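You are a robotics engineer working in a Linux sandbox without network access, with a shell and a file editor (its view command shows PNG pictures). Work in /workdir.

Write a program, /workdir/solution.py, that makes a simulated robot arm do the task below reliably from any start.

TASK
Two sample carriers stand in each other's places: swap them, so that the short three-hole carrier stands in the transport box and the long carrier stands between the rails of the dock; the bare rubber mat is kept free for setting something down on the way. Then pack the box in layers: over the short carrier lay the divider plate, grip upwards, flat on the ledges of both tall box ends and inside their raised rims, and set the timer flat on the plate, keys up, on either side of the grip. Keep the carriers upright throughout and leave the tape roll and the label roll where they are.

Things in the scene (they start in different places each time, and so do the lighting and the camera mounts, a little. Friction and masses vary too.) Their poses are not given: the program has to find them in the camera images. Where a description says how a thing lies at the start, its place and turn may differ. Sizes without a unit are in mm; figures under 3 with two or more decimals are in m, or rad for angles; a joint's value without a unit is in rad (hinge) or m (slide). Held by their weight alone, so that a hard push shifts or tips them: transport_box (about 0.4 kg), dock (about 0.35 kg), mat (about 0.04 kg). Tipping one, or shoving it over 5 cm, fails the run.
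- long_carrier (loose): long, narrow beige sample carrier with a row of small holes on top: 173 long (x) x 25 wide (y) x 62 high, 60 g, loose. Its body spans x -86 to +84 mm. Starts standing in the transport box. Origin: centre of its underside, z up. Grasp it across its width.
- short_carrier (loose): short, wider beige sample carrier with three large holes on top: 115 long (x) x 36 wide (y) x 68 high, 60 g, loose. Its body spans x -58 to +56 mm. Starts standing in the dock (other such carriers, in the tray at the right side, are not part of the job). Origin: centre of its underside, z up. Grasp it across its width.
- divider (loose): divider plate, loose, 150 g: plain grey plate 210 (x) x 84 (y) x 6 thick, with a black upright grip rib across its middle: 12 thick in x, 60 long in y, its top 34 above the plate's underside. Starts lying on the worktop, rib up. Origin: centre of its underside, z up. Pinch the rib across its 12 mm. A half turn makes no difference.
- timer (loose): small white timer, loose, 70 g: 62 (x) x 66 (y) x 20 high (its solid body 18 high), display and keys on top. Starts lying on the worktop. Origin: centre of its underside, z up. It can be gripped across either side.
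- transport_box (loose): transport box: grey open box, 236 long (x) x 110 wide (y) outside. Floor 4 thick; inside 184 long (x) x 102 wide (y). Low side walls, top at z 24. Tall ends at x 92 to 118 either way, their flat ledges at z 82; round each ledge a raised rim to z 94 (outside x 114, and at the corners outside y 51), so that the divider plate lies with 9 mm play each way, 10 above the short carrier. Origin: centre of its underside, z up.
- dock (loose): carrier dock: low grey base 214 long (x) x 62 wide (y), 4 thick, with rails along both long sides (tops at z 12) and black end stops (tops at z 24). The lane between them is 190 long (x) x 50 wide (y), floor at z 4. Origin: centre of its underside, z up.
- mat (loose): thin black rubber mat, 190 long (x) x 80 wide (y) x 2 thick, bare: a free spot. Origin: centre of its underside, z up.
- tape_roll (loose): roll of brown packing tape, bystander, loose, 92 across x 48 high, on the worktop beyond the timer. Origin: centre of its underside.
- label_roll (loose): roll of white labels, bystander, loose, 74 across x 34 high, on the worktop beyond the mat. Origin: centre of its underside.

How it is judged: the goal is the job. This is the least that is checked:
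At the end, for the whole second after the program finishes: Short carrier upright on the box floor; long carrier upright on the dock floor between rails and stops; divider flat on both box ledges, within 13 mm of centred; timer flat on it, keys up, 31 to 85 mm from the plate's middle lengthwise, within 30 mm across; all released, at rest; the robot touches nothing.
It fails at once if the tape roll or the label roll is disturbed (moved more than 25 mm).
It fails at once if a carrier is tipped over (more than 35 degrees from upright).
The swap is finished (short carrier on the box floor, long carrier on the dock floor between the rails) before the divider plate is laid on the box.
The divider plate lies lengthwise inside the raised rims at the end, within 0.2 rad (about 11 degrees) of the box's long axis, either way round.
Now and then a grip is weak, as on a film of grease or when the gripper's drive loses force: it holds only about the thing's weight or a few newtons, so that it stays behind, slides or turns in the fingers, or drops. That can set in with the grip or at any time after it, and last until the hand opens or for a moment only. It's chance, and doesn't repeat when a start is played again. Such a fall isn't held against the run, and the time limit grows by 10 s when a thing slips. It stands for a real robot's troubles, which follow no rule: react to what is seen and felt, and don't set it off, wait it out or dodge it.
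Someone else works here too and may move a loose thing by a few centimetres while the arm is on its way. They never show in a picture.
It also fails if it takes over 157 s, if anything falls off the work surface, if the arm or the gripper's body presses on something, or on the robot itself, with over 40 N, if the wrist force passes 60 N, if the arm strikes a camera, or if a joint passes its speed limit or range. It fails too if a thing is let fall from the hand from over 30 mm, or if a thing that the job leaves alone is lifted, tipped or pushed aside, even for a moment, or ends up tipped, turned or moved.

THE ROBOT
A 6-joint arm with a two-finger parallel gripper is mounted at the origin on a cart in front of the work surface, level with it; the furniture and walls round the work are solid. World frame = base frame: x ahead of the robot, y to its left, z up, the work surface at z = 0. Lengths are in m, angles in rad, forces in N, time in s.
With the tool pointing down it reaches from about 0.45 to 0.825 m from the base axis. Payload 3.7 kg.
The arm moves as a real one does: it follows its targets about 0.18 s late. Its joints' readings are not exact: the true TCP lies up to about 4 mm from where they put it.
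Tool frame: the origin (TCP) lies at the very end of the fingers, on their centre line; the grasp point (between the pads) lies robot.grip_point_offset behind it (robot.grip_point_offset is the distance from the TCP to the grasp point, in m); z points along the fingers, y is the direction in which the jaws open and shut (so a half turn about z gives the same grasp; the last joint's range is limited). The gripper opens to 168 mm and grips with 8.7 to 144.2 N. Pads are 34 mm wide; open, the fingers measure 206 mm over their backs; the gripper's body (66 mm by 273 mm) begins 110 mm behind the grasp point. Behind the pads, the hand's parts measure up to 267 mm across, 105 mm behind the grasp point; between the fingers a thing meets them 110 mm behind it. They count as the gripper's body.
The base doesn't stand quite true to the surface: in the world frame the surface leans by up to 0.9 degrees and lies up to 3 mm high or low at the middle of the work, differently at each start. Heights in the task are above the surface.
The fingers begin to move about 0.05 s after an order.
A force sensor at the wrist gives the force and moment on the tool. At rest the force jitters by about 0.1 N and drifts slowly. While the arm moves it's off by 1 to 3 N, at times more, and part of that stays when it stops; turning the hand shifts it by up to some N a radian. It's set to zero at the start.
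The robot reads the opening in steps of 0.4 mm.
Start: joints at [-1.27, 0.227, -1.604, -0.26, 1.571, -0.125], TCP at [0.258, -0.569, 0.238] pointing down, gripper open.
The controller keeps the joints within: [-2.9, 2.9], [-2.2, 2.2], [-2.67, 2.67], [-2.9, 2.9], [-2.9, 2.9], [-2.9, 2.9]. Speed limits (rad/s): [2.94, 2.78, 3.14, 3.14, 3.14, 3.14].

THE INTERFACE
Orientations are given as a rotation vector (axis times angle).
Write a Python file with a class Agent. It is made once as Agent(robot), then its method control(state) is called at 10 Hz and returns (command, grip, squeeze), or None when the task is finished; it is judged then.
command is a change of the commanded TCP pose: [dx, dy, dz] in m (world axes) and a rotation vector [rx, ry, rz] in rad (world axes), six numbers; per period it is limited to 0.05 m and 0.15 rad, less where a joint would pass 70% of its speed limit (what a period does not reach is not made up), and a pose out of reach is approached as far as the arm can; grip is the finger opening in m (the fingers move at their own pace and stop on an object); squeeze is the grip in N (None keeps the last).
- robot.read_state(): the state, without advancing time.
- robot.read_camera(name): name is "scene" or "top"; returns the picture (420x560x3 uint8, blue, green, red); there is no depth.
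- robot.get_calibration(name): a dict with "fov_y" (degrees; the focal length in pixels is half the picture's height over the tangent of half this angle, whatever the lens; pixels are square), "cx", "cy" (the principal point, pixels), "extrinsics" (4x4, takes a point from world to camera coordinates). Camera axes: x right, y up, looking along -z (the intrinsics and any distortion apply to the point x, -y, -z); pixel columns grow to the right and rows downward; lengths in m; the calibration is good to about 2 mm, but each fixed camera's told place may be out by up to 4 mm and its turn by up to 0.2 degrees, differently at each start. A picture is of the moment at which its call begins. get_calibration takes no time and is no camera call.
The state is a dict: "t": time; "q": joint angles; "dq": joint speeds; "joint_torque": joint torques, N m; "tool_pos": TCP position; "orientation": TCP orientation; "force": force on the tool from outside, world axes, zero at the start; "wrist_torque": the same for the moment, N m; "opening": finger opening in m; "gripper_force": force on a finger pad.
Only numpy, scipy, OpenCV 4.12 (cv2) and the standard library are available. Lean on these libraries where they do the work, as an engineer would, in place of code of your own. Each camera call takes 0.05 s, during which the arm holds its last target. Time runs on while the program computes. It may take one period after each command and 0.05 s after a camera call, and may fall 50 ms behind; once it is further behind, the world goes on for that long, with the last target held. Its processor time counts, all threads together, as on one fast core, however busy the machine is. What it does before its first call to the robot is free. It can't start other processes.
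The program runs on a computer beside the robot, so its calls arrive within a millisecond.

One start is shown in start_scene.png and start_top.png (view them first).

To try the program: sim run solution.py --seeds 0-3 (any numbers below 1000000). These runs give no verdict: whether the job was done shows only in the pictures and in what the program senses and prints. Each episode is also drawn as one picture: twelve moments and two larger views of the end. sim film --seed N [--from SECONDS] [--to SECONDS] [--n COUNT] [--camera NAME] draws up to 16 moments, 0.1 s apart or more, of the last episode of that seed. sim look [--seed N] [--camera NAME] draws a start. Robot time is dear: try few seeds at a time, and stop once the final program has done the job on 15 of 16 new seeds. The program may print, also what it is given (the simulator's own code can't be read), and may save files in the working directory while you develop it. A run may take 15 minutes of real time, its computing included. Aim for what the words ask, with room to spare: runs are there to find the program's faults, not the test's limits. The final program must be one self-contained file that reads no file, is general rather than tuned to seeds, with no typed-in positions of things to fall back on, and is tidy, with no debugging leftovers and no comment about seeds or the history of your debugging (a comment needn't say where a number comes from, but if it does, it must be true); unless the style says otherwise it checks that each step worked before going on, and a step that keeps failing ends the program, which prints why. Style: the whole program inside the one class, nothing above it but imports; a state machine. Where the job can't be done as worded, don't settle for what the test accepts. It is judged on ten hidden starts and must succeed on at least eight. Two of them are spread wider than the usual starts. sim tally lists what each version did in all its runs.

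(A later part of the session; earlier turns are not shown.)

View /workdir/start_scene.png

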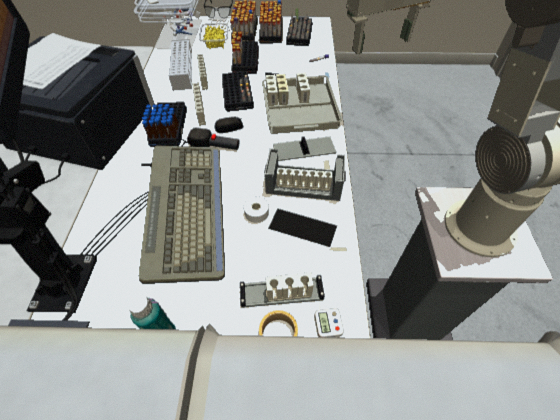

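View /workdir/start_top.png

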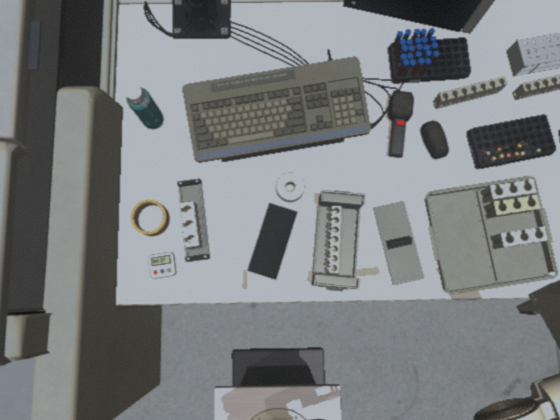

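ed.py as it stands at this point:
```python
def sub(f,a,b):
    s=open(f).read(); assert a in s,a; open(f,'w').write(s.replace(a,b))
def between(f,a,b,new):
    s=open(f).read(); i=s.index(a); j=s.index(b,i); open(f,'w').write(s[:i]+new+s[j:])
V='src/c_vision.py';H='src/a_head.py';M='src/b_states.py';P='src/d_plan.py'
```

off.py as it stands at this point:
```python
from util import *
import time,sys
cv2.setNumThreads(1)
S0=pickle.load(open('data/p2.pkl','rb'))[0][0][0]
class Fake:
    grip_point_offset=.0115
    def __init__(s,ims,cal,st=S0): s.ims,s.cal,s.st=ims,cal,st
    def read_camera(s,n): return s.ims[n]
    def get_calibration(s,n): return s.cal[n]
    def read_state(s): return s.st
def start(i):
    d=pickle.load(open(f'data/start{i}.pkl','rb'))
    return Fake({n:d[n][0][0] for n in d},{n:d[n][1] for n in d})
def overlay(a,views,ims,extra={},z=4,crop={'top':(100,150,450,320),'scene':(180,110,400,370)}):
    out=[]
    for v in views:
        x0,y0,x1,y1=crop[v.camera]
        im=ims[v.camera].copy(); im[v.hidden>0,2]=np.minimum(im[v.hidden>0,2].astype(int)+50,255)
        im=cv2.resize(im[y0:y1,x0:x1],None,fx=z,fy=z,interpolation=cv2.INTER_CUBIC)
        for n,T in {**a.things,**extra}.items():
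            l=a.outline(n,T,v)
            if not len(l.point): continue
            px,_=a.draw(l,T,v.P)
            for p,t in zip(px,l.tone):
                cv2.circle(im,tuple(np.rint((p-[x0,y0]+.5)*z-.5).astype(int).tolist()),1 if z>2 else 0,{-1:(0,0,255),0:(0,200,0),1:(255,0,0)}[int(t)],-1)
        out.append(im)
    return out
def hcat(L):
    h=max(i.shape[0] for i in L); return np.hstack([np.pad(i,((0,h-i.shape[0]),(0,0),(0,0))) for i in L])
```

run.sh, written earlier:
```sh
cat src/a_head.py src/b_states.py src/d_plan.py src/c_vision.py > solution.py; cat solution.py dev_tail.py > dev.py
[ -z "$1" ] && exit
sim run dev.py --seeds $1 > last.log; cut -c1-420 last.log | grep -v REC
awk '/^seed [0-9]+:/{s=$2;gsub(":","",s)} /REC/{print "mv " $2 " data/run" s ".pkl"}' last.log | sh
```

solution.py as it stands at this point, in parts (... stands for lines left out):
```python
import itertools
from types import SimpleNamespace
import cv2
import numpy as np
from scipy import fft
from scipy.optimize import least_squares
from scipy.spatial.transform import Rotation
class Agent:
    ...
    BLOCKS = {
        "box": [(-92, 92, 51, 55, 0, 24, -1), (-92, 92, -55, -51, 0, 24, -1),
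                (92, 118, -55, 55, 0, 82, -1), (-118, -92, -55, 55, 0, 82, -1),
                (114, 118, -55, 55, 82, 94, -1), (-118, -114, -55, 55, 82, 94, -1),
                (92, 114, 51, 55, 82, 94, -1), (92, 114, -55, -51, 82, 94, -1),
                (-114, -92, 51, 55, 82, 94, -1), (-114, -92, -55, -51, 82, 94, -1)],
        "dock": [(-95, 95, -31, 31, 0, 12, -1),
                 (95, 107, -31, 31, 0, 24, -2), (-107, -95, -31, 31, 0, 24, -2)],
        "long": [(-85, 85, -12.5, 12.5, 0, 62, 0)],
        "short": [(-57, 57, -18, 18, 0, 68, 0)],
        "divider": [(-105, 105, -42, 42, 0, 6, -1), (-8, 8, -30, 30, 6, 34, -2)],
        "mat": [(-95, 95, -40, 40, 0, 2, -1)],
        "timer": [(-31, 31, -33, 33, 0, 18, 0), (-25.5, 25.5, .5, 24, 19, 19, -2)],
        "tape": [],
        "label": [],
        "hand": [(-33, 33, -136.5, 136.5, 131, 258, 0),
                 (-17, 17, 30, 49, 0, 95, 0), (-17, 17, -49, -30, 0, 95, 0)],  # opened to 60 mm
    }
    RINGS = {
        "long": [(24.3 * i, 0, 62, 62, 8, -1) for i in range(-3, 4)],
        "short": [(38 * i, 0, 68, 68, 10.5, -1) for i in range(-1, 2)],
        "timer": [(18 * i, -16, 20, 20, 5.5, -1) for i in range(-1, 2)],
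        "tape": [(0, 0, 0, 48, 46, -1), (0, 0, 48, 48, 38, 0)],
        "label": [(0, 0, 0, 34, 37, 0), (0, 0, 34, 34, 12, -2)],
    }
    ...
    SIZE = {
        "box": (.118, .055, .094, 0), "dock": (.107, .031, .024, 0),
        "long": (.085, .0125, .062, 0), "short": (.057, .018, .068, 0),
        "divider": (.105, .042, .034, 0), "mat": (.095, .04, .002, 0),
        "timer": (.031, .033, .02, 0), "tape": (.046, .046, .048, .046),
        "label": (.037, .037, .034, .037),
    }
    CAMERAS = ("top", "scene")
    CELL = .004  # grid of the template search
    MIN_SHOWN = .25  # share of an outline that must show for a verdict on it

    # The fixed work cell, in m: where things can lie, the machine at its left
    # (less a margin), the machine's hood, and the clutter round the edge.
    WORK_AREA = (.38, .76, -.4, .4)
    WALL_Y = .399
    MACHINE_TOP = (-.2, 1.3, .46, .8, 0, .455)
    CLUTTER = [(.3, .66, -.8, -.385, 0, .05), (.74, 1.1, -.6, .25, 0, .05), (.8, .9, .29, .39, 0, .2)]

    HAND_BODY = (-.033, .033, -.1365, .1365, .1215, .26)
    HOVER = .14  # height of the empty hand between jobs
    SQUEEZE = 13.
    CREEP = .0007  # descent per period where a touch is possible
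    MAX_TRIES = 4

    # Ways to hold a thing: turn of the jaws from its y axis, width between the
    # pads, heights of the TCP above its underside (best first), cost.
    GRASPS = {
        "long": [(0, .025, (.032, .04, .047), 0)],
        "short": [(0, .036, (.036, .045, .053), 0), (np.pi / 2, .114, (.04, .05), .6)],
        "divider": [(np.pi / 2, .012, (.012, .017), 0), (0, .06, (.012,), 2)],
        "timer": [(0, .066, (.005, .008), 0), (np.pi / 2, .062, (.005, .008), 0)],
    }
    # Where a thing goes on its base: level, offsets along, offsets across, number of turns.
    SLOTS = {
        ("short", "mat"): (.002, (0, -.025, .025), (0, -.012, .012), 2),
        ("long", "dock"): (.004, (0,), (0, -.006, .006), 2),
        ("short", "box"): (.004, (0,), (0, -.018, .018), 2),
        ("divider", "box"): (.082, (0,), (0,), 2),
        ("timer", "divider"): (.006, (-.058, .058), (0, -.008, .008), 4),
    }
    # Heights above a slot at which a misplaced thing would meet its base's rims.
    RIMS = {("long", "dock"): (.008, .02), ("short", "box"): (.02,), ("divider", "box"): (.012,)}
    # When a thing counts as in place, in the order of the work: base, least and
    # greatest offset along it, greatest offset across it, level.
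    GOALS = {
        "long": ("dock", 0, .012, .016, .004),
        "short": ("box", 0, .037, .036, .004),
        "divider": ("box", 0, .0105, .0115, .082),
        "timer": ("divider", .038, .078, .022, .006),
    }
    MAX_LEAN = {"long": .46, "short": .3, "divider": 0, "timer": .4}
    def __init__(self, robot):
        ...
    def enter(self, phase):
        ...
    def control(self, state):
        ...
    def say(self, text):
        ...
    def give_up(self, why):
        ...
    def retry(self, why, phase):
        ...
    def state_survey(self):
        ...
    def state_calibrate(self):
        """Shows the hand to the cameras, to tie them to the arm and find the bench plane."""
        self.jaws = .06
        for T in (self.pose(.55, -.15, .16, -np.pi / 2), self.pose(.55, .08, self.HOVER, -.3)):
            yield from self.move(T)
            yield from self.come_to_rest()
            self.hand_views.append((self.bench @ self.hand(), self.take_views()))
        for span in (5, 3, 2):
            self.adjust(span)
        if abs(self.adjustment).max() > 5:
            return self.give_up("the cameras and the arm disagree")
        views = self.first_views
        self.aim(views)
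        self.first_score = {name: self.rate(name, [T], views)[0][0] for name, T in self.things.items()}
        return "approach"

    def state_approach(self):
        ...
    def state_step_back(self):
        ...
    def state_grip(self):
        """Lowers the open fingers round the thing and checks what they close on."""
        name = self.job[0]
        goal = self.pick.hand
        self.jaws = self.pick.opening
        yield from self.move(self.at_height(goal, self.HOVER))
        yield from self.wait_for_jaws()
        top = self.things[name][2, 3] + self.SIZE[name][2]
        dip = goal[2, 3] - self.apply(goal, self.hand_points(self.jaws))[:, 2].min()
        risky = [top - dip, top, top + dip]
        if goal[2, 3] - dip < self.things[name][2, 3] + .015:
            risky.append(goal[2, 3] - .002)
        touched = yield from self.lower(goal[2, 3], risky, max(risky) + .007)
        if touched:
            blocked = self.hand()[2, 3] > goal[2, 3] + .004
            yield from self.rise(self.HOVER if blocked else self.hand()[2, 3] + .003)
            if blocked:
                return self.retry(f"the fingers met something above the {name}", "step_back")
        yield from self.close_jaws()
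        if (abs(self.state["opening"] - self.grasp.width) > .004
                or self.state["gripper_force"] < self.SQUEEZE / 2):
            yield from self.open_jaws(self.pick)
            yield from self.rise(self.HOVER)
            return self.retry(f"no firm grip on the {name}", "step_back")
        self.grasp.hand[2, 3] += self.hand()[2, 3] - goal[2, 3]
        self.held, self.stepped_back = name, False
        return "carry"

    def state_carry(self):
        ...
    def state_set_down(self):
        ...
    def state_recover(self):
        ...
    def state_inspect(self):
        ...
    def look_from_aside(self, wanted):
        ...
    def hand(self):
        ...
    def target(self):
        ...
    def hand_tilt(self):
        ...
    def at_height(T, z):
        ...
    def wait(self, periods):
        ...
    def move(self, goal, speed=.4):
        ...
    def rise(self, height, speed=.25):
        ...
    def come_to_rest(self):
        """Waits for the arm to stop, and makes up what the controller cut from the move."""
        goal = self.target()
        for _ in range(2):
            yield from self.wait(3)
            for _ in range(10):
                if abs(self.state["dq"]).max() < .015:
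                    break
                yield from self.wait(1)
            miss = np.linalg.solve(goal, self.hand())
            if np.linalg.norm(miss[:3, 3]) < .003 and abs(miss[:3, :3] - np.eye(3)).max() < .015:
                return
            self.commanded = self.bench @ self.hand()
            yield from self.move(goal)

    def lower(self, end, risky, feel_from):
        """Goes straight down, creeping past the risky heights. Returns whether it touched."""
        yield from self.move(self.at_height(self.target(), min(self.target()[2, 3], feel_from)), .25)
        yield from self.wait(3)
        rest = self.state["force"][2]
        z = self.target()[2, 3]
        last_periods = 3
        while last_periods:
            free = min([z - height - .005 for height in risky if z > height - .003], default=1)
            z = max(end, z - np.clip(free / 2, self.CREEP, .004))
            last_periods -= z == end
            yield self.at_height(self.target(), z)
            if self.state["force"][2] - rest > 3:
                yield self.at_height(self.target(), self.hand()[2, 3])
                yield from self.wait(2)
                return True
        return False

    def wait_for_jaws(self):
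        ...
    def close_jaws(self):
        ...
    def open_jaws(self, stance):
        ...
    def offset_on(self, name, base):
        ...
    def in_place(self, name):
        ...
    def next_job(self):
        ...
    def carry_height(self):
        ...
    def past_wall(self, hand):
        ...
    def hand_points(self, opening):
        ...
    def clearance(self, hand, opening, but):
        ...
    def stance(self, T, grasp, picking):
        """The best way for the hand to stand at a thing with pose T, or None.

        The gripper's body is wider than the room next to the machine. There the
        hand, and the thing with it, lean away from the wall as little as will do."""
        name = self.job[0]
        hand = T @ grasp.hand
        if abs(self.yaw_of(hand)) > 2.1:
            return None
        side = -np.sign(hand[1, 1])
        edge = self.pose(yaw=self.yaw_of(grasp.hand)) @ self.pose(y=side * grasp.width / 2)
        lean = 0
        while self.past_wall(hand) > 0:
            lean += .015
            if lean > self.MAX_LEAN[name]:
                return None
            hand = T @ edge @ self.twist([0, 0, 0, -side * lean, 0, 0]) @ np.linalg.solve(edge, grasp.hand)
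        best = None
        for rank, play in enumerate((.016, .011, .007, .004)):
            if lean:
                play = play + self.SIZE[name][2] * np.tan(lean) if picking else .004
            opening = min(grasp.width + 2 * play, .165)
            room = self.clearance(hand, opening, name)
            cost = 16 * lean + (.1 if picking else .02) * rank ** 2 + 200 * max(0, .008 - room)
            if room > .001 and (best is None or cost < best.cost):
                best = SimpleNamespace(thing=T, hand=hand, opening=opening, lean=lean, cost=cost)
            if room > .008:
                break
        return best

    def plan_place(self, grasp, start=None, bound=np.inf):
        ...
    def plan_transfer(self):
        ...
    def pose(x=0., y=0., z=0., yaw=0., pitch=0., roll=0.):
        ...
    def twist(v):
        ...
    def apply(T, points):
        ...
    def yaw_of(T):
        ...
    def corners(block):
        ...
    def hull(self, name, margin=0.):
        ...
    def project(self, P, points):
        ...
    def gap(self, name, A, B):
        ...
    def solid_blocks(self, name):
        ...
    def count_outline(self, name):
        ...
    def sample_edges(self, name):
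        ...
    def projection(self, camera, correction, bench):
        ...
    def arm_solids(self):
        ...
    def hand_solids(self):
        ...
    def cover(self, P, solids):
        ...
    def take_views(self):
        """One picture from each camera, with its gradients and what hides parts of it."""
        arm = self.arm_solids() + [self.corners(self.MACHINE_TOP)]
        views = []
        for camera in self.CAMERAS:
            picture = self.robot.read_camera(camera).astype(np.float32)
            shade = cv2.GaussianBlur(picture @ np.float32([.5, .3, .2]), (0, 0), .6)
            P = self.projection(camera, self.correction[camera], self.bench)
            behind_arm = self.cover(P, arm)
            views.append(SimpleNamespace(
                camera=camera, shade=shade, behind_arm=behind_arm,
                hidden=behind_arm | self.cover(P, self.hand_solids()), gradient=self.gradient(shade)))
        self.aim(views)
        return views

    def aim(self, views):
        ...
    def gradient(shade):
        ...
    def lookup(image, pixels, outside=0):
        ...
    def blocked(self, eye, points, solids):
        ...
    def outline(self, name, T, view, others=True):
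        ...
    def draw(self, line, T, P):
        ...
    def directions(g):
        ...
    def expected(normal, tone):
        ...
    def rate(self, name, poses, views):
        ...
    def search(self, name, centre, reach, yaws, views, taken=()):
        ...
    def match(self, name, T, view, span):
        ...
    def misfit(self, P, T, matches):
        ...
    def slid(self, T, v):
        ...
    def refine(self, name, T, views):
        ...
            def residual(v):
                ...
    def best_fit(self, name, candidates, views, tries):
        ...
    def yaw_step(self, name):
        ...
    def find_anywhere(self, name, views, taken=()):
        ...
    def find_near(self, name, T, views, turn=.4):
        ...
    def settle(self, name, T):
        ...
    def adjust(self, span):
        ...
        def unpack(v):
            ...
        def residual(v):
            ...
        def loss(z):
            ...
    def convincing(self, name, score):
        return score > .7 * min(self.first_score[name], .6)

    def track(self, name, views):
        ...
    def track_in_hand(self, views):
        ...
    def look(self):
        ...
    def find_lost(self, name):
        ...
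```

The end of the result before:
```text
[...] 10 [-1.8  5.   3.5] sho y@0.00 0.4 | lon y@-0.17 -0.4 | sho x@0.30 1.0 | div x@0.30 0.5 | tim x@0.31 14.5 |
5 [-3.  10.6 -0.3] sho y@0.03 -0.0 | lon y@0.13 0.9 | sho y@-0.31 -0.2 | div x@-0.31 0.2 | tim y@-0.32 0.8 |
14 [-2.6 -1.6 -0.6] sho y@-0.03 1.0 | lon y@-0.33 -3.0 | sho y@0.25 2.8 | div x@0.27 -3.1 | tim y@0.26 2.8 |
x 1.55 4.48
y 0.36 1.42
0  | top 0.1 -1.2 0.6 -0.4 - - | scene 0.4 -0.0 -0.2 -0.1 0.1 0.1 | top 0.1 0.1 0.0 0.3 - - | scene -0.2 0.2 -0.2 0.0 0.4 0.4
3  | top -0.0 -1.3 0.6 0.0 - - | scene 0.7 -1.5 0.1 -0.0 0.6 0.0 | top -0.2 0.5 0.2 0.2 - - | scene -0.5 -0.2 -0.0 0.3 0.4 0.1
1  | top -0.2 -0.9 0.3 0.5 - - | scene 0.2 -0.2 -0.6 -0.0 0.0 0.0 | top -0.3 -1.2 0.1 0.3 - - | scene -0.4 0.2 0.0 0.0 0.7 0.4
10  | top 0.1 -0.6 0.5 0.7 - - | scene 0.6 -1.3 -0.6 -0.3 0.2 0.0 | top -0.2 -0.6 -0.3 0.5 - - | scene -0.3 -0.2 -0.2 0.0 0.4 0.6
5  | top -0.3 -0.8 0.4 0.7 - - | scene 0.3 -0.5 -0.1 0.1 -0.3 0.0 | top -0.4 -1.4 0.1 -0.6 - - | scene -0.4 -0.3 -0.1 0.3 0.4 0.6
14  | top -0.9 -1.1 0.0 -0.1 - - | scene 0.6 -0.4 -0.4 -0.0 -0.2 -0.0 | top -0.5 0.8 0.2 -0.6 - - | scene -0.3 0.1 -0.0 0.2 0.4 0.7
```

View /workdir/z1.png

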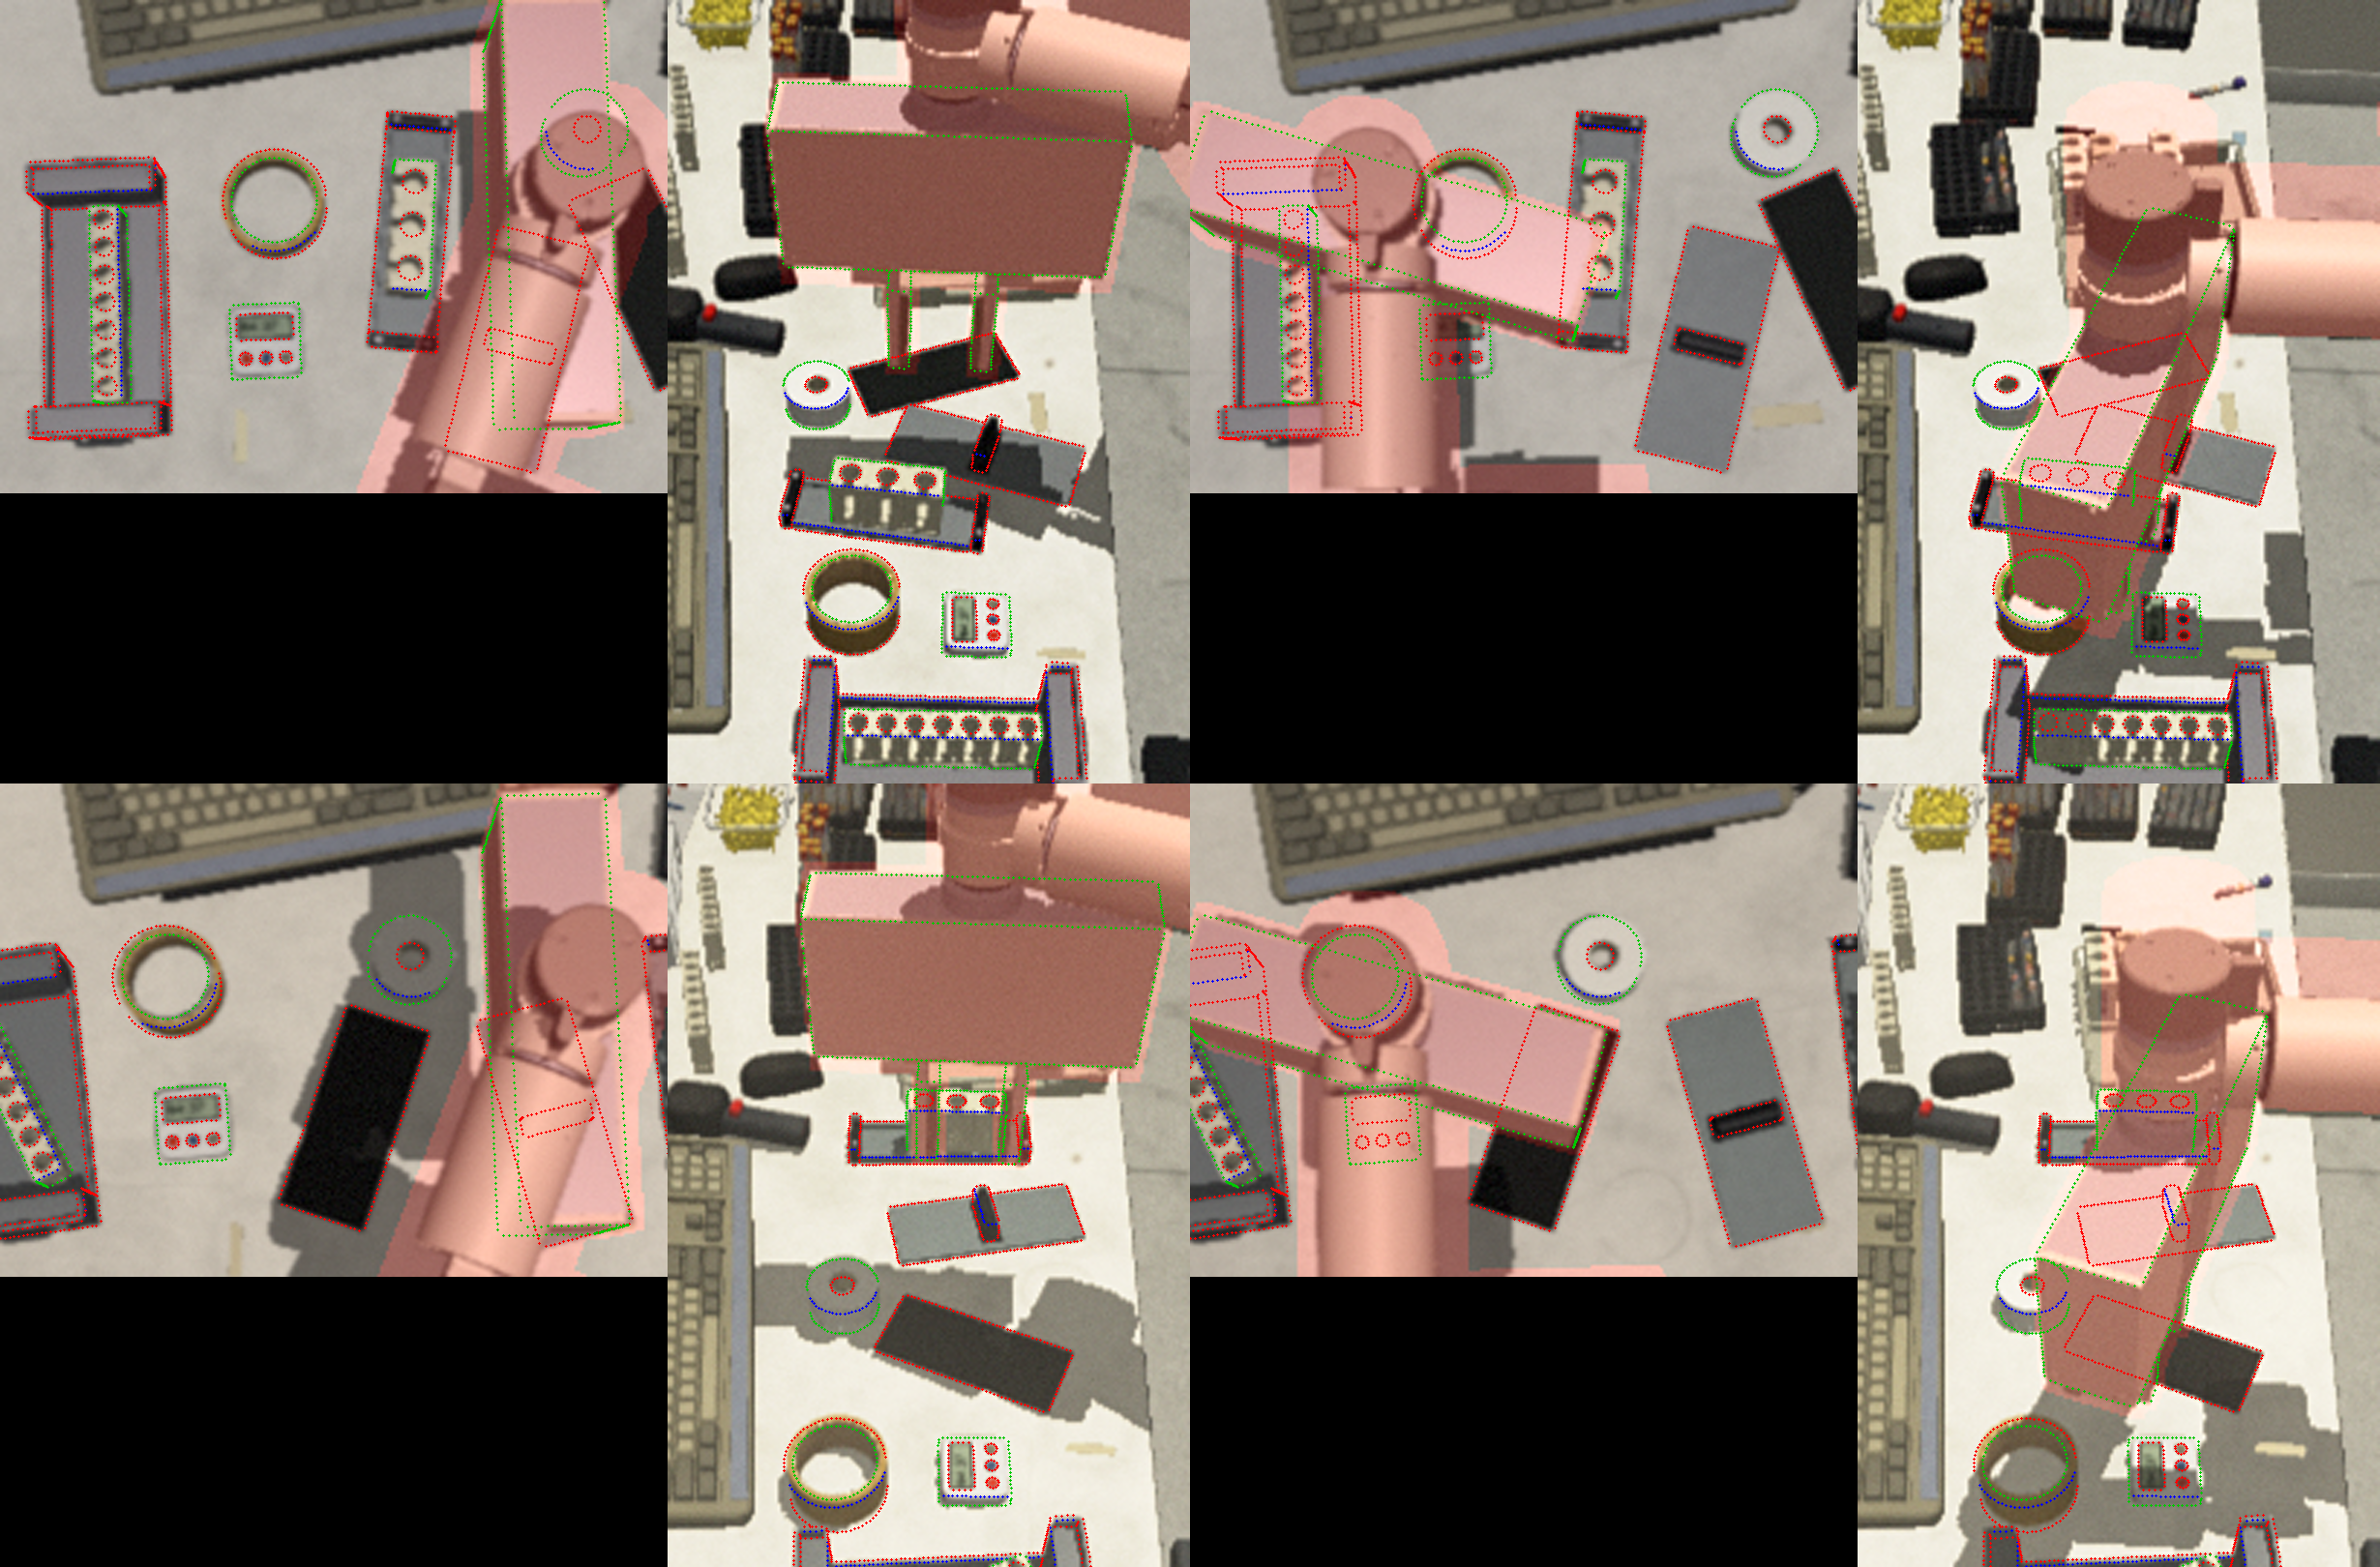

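```bash
cd /workdir; export OMP_NUM_THREADS=1 OPENBLAS_NUM_THREADS=1
python3 - <<'E'
from ed import *
sub(V,'score > .7 * min(','score > .62 * min(')
sub(M,'''        self.aim(views)
        self.first_score''','''        self.aim(views)
        for name in ("tape", "label"):
            self.things[name] = self.refine(name, self.things[name], views)
        self.first_score''')
sub(P,'cost = 16 * lean + (.1 if picking else .02) * rank ** 2 + 200 * max(0, .008 - room)','''cost = ((16 if picking or name != "timer" else 2) * lean
                    + (.1 if picking else .02) * rank ** 2 + 200 * max(0, .008 - room))''')
sub(P,'if room > .001 and','if room > (.001 if picking else .004) and')
sub(H,'(0, -.008, .008), 4','(0, -.004, .004), 4')
sub(M,'''        yield from self.close_jaws()
        if (abs(self.state["opening"] - self.grasp.width) > .004
                or self.state["gripper_force"] < self.SQUEEZE / 2):
            yield from self.open_jaws(self.pick)
            yield from self.rise(self.HOVER)
            return self.retry(f"no firm grip on the {name}", "step_back")
        self.grasp.hand[2, 3] += self.hand()[2, 3] - goal[2, 3]
        self.held, self.stepped_back = name, False
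        return "carry"
''','''        for _ in range(2):
            yield from self.close_jaws()
            fits = abs(self.state["opening"] - self.grasp.width) < .004
            if fits and self.state["gripper_force"] > .8 * self.SQUEEZE:
                self.grasp.hand[2, 3] += self.hand()[2, 3] - goal[2, 3]
                self.held, self.stepped_back = name, False
                return "carry"
            if not fits or self.pick.lean:
                break
            self.say(f"weak grip on the {name}, gripping again")
            yield from self.open_jaws(self.pick)
        yield from self.open_jaws(self.pick)
        yield from self.rise(self.HOVER)
        return self.retry(f"no firm grip on the {name}", "step_back")
''')
E
sh run.sh; cat solution.py - > probe4.py <<'E'
_A=Agent
class Agent(_A):
    def state_approach(s):
        s.jaws=.02; print(s.adjustment[12:]*[3,10,10])
        for n,off,lv in(('divider',.06,.006),('mat',0,.002)):
            T=s.things[n]@s.pose(off,0,0); x,y=T[:2,3]
            yield from s.move(s.pose(x,y,.14,-1.57)); yield from s.come_to_rest()
            r=yield from s.lower(lv-.008,[lv+.003,lv,lv-.004,lv-.008],.02)
            print(n,round(x,2),round(y,2),r,round((s.hand()[2,3]-lv)*1000,1)); yield from s.rise(.14)
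        yield from s.move(s.pose(.55,.255,.14)); yield from s.come_to_rest(); f=s.state['force'][1]
        for i in range(45):
            yield s.pose(y=.0006)@s.target()
            if f-s.state['force'][1]>3: break
        print('wall',s.past_wall(s.hand())+s.WALL_Y)
        yield from s.move(s.pose(.55,.24,.14))
        return 'done'
E
sim run probe4.py --seeds 3,5,9,13
```

```text
seed 3: ran (26.67 s, 1.37 s of it while the program computed)
  peaks (forces smoothed over 0.04 s; joint_speed as a share of its limit): {'wrist_N': 23.4, 'joint_speed': 0.32}
  printed:
    [-4.81977173  3.16859511 -9.24075293]
    divider 0.44 -0.16 True -0.3
    mat 0.56 -0.3 True -0.0
    wall 0.41712231198713257
seed 5: ran (26.78 s, 1.48 s of it while the program computed)
  peaks (forces smoothed over 0.04 s; joint_speed as a share of its limit): {'wrist_N': 50.64, 'joint_speed': 0.32}
  printed:
    [-3.05250271 10.54449597 -0.24511785]
    divider 0.53 -0.17 True 0.5
    mat 0.5 0.04 True 1.0
    wall 0.41710423020152687
seed 9: ran (27.1 s, 1.5 s of it while the program computed)
  peaks (forces smoothed over 0.04 s; joint_speed as a share of its limit): {'wrist_N': 39.33, 'joint_speed': 0.38}; upsets: ['divider was moved 22 mm at 2.9 s']
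  printed:
    [-4.02402109 -1.16029132  4.07291579]
    divider 0.54 -0.21 True 3.2
    mat 0.51 0.26 True 1.4
    wall 0.41709145781885393
seed 13: ran (26.85 s, 1.25 s of it while the program computed)
  peaks (forces smoothed over 0.04 s; joint_speed as a share of its limit): {'wrist_N': 47.87, 'joint_speed': 0.48}; upsets: ['divider was moved 32 mm at 5.2 s']
  printed:
    [-2.43337952  6.16131166  1.57555005]
    divider 0.59 0.32 True 0.6
    mat 0.5 -0.12 True 2.2
    wall 0.41709763510023307
seed 3 drawn, picture: /workdir/pics/film_45_3.png
seed 5 drawn, picture: /workdir/pics/film_45_5.png
seed 9 drawn, picture: /workdir/pics/film_45_9.png
seed 13 drawn, picture: /workdir/pics/film_45_13.png
4 run
```

```bash
cd /workdir; export OMP_NUM_THREADS=1 OPENBLAS_NUM_THREADS=1
cat > t7.py <<'E'
from off import *
o=[]
for i in range(16):
    r=start(i);P=cam(r.cal['top']);G=np.array([[0,.001,.3],[-.001,0,.62],[0,0,0],[0,0,1]])
    im=cv2.warpPerspective(r.ims['top'],P@G,(260,650),flags=cv2.INTER_LINEAR|cv2.WARP_INVERSE_MAP);g=im.mean(2)
    e=[.62-.001*(170+np.argmax(np.diff(g[a:a+30,170:235].mean(0)))+.5) for a in(110,250,400)]
    t=.62-.001*(70+np.argmin(np.diff(cv2.blur(g,(7,1))[200:300,70:160].mean(0))))
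    print(i,np.round(e,4),round(t,3));o.append(im[::-1])
cv2.imwrite('z1.png',np.vstack([np.hstack(o[:8]),np.hstack(o[8:])]))
E
python3 t7.py; sim film --seed 12 --from 7 --to 18.2 --n 4 --camera top
```

View /workdir/z1.png

```text
0 [0.4185 0.4185 0.4175] 0.508
1 [0.4205 0.4205 0.4195] 0.507
2 [0.4185 0.4185 0.4175] 0.517
3 [0.4115 0.4135 0.4125] 0.499
4 [0.4175 0.4155 0.4145] 0.504
5 [0.4155 0.4165 0.4165] 0.502
6 [0.4165 0.4165 0.4165] 0.508
7 [0.4185 0.4175 0.4195] 0.505
8 [0.4155 0.4155 0.4135] 0.501
9 [0.4175 0.4165 0.4155] 0.504
10 [0.4195 0.4195 0.4185] 0.504
11 [0.4125 0.4125 0.4135] 0.512
12 [0.4175 0.4175 0.4175] 0.504
13 [0.4185 0.4175 0.4175] 0.51
14 [0.4205 0.4195 0.4215] 0.509
15 [0.4195 0.4195 0.4205] 0.512
picture: /workdir/pics/part_0_12.png
```

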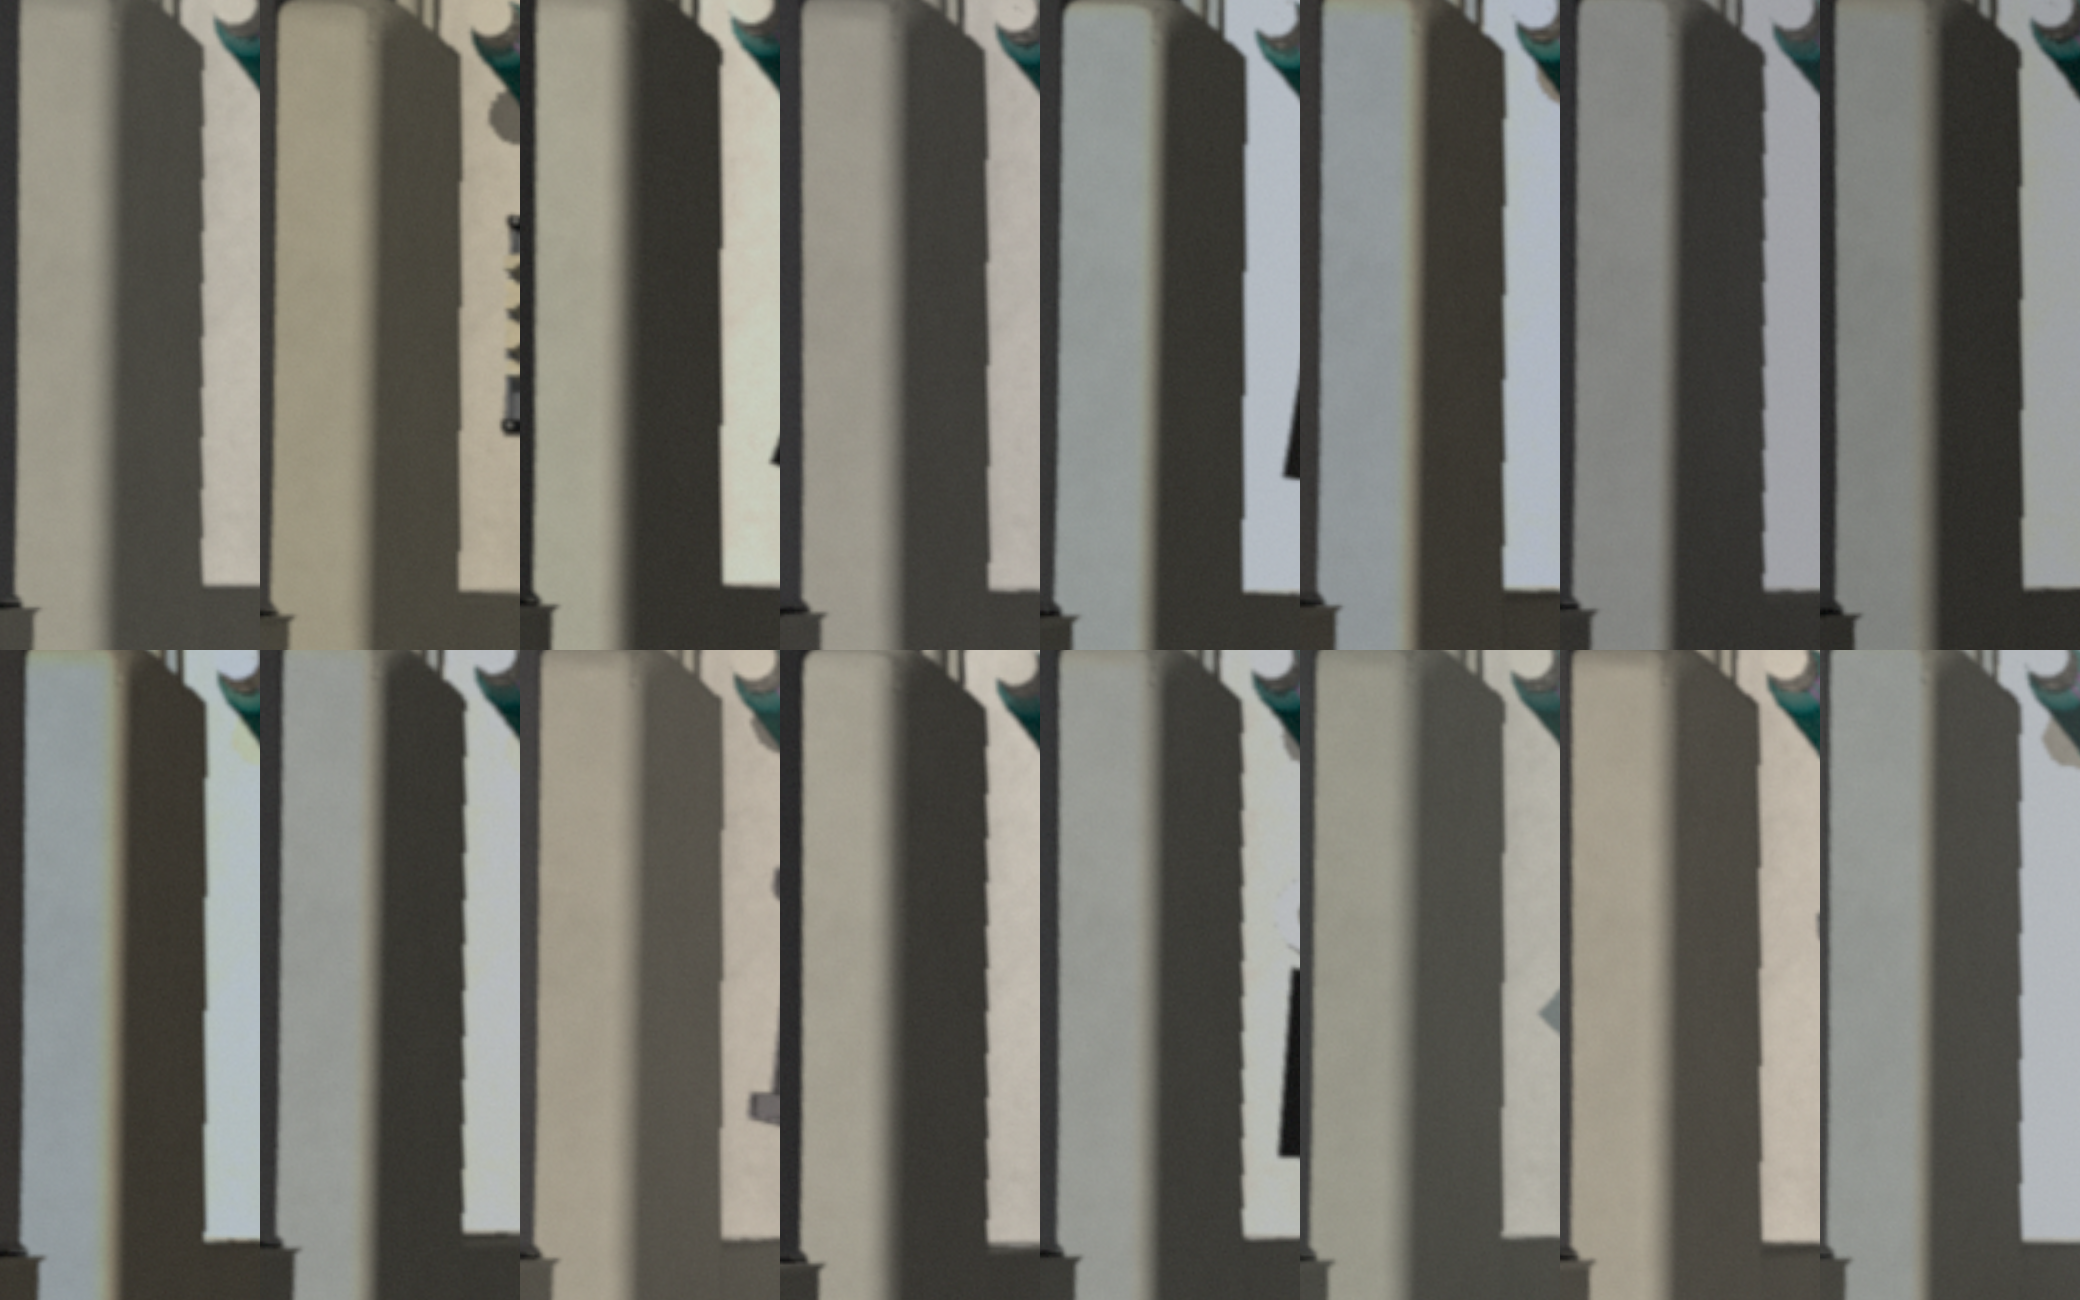

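```bash
cd /workdir; cat solution.py - > probe4.py <<'E'
_A=Agent
class Agent(_A):
    def state_approach(s):
        s.jaws=.02; print(s.adjustment[12:]*[3,10,10])
        for x in(.46,.64):
            yield from s.move(s.pose(x,.255,.14)); yield from s.move(s.pose(x,.26,.07)); yield from s.come_to_rest(); f=s.state['force'][1]
            for i in range(45):
                yield s.pose(y=.0006)@s.target()
                if f-s.state['force'][1]>3: break
            print('wall',x,s.past_wall(s.hand())+s.WALL_Y)
            yield s.pose(y=-.004)@s.target()
            yield from s.move(s.pose(x,.25,.14))
        return 'done'
E
sim run probe4.py --seeds 5,9,12,13 | grep -v drawn
```

```text
seed 5: ran (16.92 s, 1.82 s of it while the program computed)
  peaks (forces smoothed over 0.04 s; joint_speed as a share of its limit): {'wrist_N': 9.97, 'joint_speed': 0.32}
  printed:
    [-3.18195308 10.45787837 -0.27734793]
    wall 0.46 0.4057852915782708
    wall 0.64 0.40540884366463037
seed 9: ran (17.21 s, 1.41 s of it while the program computed)
  peaks (forces smoothed over 0.04 s; joint_speed as a share of its limit): {'wrist_N': 11.26, 'joint_speed': 0.32}; upsets: ['divider was moved 22 mm at 2.8 s']
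  printed:
    [-4.01062989 -1.15127184  4.08557225]
    wall 0.46 0.4073774247968346
    wall 0.64 0.4068878514058101
seed 12: ran (17.17 s, 1.57 s of it while the program computed)
  peaks (forces smoothed over 0.04 s; joint_speed as a share of its limit): {'wrist_N': 9.85, 'joint_speed': 0.32}
  printed:
    [-1.50121574 -4.72982925 -2.96632811]
    wall 0.46 0.4069258781877827
    wall 0.64 0.4064300417628377
seed 13: ran (16.68 s, 1.08 s of it while the program computed)
  peaks (forces smoothed over 0.04 s; joint_speed as a share of its limit): {'wrist_N': 10.63, 'joint_speed': 0.32}; upsets: ['divider was moved 32 mm at 5.0 s']
  printed:
    [-2.48409085  6.27715799  1.58718413]
    wall 0.46 0.4069069600936995
    wall 0.64 0.4064062791265444
4 run
```

```bash
cd /workdir; python3 - <<'E'
from ed import *
sub(H,'WALL_Y = .399','WALL_Y = .401')
sub(H,'    CREEP = .0007  # descent per period where a touch is possible\n','')
sub(M,'''        last_periods = 3
''','''        creep = .0007 if self.held else .0005  # a held thing gives way, bare fingers do not
        last_periods = 3
''')
sub(M,'self.CREEP','creep')
E
time sh run.sh 9,10,13,12
```

```text
seed 9: ran (89.89 s, 5.59 s of it while the program computed)
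  peaks (forces smoothed over 0.04 s; joint_speed as a share of its limit): {'wrist_N': 23.32, 'joint_speed': 0.45}; upsets: ['divider was moved 22 mm at 2.5 s']
  printed:
      cal [-0.7, 1.4, -0.3, 1.0, -0.0, -0.2, 0.3, -0.3, 0.3, -0.3, 0.3, 0.1, -1.3, -0.1, 0.4] {'mat': (0.51, 0.262, 0.08, 0.92), 'divider': (0.48, -0.224, 0.2, 0.85), 'box': (0.57, -0.019, 0.09, 0.63), 'dock': (0.51, 0.132, 0.12, 0.74), 'timer': (0.65, -0.283, -0.12, 0.66), 'tape': (0.67, -0.161, 0.0, 0.78), 'label': (0.65, 0.261, 0.0, 0.53), 'long': (0.58, 0.0, 0.12, 0.62), 'short': (0.52, 0.135, 0.1, 0.5)}
        7.0 track divider ok True old -0.01 new 0.83 ref 0.85 shown 1.08 moved 25.1 [-20.7 -11.7]
        7.0 track short ok False old 0.36 new 0.36 ref 0.50 shown 0.30 moved 0.0 [0. 0.]
      7.0 step_back
        11.1 track short ok False old 0.35 new 0.35 ref 0.50 shown 0.30 moved 0.0 [0. 0.]
      11.1 grip ('short', 'mat') w 0.036 h 0.036 pitch 0.00 open 0.068 lean 0.00/0.00 cost 0.00/0.15
        21.9 lower touched True dz -0.4
     23.1 s: set the short down on the mat
        25.1 track tape ok True old 0.69 new 0.74 ref 0.78 shown 0.98 moved 5.2 [-4.2  3. ]
      25.1 grip ('long', 'dock') w 0.025 h 0.032 pitch 0.00 open 0.057 lean 0.00/0.00 cost 0.00/0.00
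        32.4 track tape ok True old 0.70 new 0.78 ref 0.78 shown 1.94 moved 5.2 [ 4.3 -3. ]
        32.4 track short ok True old 0.53 new 0.61 ref 0.50 shown 1.06 moved 2.7 [-1.1  1.8]
        38.2 lower touched True dz -0.1
     39.4 s: set the long down on the dock
      40.8 grip ('short', 'box') w 0.036 h 0.036 pitch 0.00 open 0.068 lean 0.00/0.00 cost 0.00/0.00
        53.2 lower touched True dz 0.7
     54.4 s: set the short down on the box
        57.1 track timer ok True old 0.57 new 0.61 ref 0.66 shown 1.14 moved 2.3 [-1.5  1.2]
      57.1 grip ('divider', 'box') w 0.012 h 0.012 pitch 0.00 open 0.044 lean 0.00/0.00 cost 0.00/0.01
        70.3 lower touched True dz -1.9
        71.2 track divider ok True old 0.67 new 0.70 ref 0.85 shown 0.79 moved 3.6 [ 2.7 -1.6]
     71.2 s: set the divider down on the box
      73.8 grip ('timer', 'divider') w 0.066 h 0.005 pitch 0.00 open 0.098 lean 0.00/0.00 cost 0.00/0.02
        85.5 lower touched True dz -0.3
        86.4 track timer ok False old 0.35 new 0.35 ref 0.66 shown 0.18 moved 0.0 [0. 0.]
     86.4 s: set the timer down on the divider
     88.3 s: finished
      end {'long': [0.0, 0.0, 4.0], 'short': [0.0, 0.0, 4.0], 'divider': [2.6, 2.2, 82.0], 'timer': [58.0, 0.0, 6.0]}
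seed 10: ran (96.57 s, 5.47 s of it while the program computed)
  peaks (forces smoothed over 0.04 s; joint_speed as a share of its limit): {'wrist_N': 23.74, 'joint_speed': 0.45}
  printed:
      cal [-0.4, 0.5, 0.1, 0.2, 0.3, -0.1, -0.1, -0.2, 0.7, 0.3, 0.4, -0.1, -0.6, 0.5, 0.4] {'mat': (0.51, 0.002, 0.14, 0.94), 'divider': (0.49, -0.297, 0.13, 0.9), 'box': (0.58, 0.297, 3.04, 0.67), 'dock': (0.6, -0.166, 0.1, 0.72), 'timer': (0.54, 0.118, 1.24, 0.72), 'tape': (0.43, 0.164, -0.0, 0.81), 'label': (0.65, 0.012, -0.0, 0.66), 'long': (0.58, 0.278, 2.98, 0.63), 'short': (0.58, -0.167, 0.11, 0.58)}
      7.9 grip ('short', 'mat') w 0.036 h 0.036 pitch 0.00 open 0.068 lean 0.00/0.00 cost 0.00/0.00
     13.2 s: weak grip on the short, gripping again
        20.3 lower touched True dz 0.6
     21.5 s: set the short down on the mat
      23.4 grip ('long', 'dock') w 0.025 h 0.035 pitch -0.34 open 0.064 lean 0.06/0.00 cost 0.96/0.03
        40.6 lower touched True dz -0.4
     41.8 s: set the long down on the dock
      44.6 grip ('short', 'box') w 0.114 h 0.040 pitch 0.00 open 0.146 lean 0.00/0.00 cost 0.00/0.10
        57.0 lower touched True dz -0.2
        58.0 track long ok True old 0.73 new 0.80 ref 0.63 shown 0.88 moved 2.3 [ 1.4 -1.1]
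        58.0 track short ok True old 0.45 new 0.55 ref 0.58 shown 1.32 moved 3.2 [1.3 2.4]
     58.0 s: set the short down on the box
      60.9 grip ('divider', 'box') w 0.012 h 0.012 pitch 0.00 open 0.044 lean 0.00/0.00 cost 0.00/0.02
        74.6 lower touched True dz -0.5
     75.5 s: set the divider down on the box
      78.1 grip ('timer', 'divider') w 0.062 h 0.005 pitch 0.00 open 0.094 lean 0.00/0.21 cost 0.00/0.59
        86.2 track tape ok True old 0.60 new 0.66 ref 0.81 shown 1.02 moved 2.1 [-1.  -1.8]
        89.5 lower touched True dz -0.5
     91.5 s: set the timer down on the divider
     95.0 s: finished
      end {'long': [1.2, 1.7, 4.0], 'short': [1.1, 3.0, 4.0], 'divider': [0.0, 0.0, 82.0], 'timer': [58.0, 0.0, 6.0]}
seed 13: ran (87.88 s, 4.88 s of it while the program computed)
  peaks (forces smoothed over 0.04 s; joint_speed as a share of its limit): {'wrist_N': 24.48, 'joint_speed': 0.39}; upsets: ['divider was moved 32 mm at 5.3 s']
  printed:
      cal [-0.4, 0.5, 0.1, 0.6, -0.1, -0.1, 0.5, 0.1, 1.1, 0.1, 0.0, 0.2, -0.8, 0.6, 0.2] {'mat': (0.5, -0.121, 2.91, 0.94), 'divider': (0.63, 0.28, 2.41, 0.87), 'box': (0.5, -0.286, 3.07, 0.67), 'dock': (0.48, 0.177, 2.99, 0.65), 'timer': (0.58, -0.004, -0.64, 0.74), 'tape': (0.65, 0.093, 0.0, 0.84), 'label': (0.64, -0.168, -0.0, 0.74), 'long': (0.5, -0.285, 3.11, 0.71), 'short': (0.46, 0.182, 2.96, 0.55)}
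        7.3 track divider ok True old 0.15 new 0.86 ref 0.87 shown 1.62 moved 32.0 [-17.5 -26.5]
      7.3 grip ('short', 'mat') w 0.036 h 0.036 pitch 0.00 open 0.068 lean 0.00/0.00 cost 0.00/0.01
        18.6 lower touched True dz 0.3
     19.8 s: set the short down on the mat
      21.5 grip ('long', 'dock') w 0.025 h 0.032 pitch 0.00 open 0.057 lean 0.00/0.00 cost 0.00/0.01
        35.4 lower touched True dz -0.7
     36.6 s: set the long down on the dock
      38.6 grip ('short', 'box') w 0.036 h 0.036 pitch 0.00 open 0.068 lean 0.00/0.00 cost 0.00/0.02
        50.8 lower touched True dz 0.4
     52.0 s: set the short down on the box
      54.8 grip ('divider', 'box') w 0.012 h 0.012 pitch 0.00 open 0.044 lean 0.00/0.00 cost 0.00/0.07
        67.9 lower touched True dz 1.9
        68.8 track divider ok True old 0.50 new 0.64 ref 0.87 shown 1.13 moved 5.8 [ 1.6 -4.6]
     68.8 s: set the divider down on the box
      70.9 grip ('timer', 'divider') w 0.062 h 0.005 pitch 0.00 open 0.094 lean 0.00/0.00 cost 0.00/0.10
        79.2 track divider ok True old 0.68 new 0.75 ref 0.87 shown 0.84 moved 7.3 [-0.9 -3.5]
        83.4 lower touched True dz -4.1
        84.4 track divider ok True old 0.58 new 0.67 ref 0.87 shown 0.84 moved 16.3 [ 1.5 10.1]
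        84.4 track timer ok False old 0.34 new 0.34 ref 0.74 shown 0.31 moved 0.0 [0. 0.]
     84.4 s: set the timer down on the divider
        86.3 track divider ok True old 0.69 new 0.78 ref 0.87 shown 1.63 moved 7.2 [0.7 2.2]
        86.3 track timer ok True old 0.28 new 0.79 ref 0.74 shown 2.09 moved 10.1 [1.8 9.3]
     86.3 s: finished
      end {'long': [0.2, 1.6, 4.0], 'short': [0.0, 0.0, 4.0], 'divider': [2.6, 8.2, 82.0], 'timer': [57.7, 3.6, 6.0]}
seed 12: ran (89.91 s, 6.31 s of it while the program computed)
  peaks (forces smoothed over 0.04 s; joint_speed as a share of its limit): {'wrist_N': 22.7, 'joint_speed': 0.58}
  printed:
      cal [-0.6, 0.1, -0.4, 0.4, 0.2, -0.3, 0.0, 0.1, 0.6, 0.4, 0.5, 0.2, -0.5, -0.5, -0.3] {'mat': (0.53, 0.334, 3.07, 0.92), 'divider': (0.58, 0.13, 2.79, 0.91), 'box': (0.51, -0.039, 3.04, 0.63), 'dock': (0.51, -0.167, 3.02, 0.76), 'timer': (0.51, -0.271, -1.83, 0.72), 'tape': (0.63, -0.311, 0.0, 0.82), 'label': (0.68, 0.338, -0.0, 0.44), 'long': (0.51, -0.022, 3.07, 0.62), 'short': (0.51, -0.168, 3.04, 0.59)}
      8.8 grip ('short', 'mat') w 0.114 h 0.040 pitch 0.00 open 0.146 lean 0.00/0.00 cost 0.00/0.00
        20.7 lower touched True dz -1.3
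     21.9 s: set the short down on the mat
      24.8 grip ('long', 'dock') w 0.025 h 0.032 pitch 0.00 open 0.057 lean 0.00/0.00 cost 0.00/0.00
        37.9 lower touched True dz 0.4
     39.1 s: set the long down on the dock
      41.9 grip ('short', 'box') w 0.114 h 0.040 pitch 0.00 open 0.146 lean 0.00/0.00 cost 0.00/0.08
        54.5 lower touched True dz 0.9
     55.5 s: set the short down on the box
      57.2 grip ('divider', 'box') w 0.012 h 0.012 pitch 0.00 open 0.044 lean 0.00/0.00 cost 0.00/0.03
        69.6 lower touched True dz -0.2
        70.5 track divider ok True old 0.52 new 0.55 ref 0.91 shown 0.81 moved 5.1 [ 1.5 -4. ]
     70.5 s: set the divider down on the box
      72.3 grip ('timer', 'divider') w 0.066 h 0.005 pitch 0.00 open 0.098 lean 0.00/0.00 cost 0.00/0.17
        85.0 lower touched True dz -0.3
        85.9 track timer ok False old -0.12 new -0.12 ref 0.72 shown 0.10 moved 0.0 [0. 0.]
     85.9 s: set the timer down on the divider
     88.2 s: finished
      end {'long': [0.4, 1.7, 4.0], 'short': [0.0, 0.0, 4.0], 'divider': [1.9, 4.6, 82.0], 'timer': [58.0, 0.0, 6.0]}
seed 9 drawn, picture: /workdir/pics/film_53_9.png
seed 10 drawn, picture: /workdir/pics/film_53_10.png
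seed 12 drawn, picture: /workdir/pics/film_53_12.png
seed 13 drawn, picture: /workdir/pics/film_53_13.png
4 run

real	3m21.885s
user	0m0.088s
sys	0m0.078s
```

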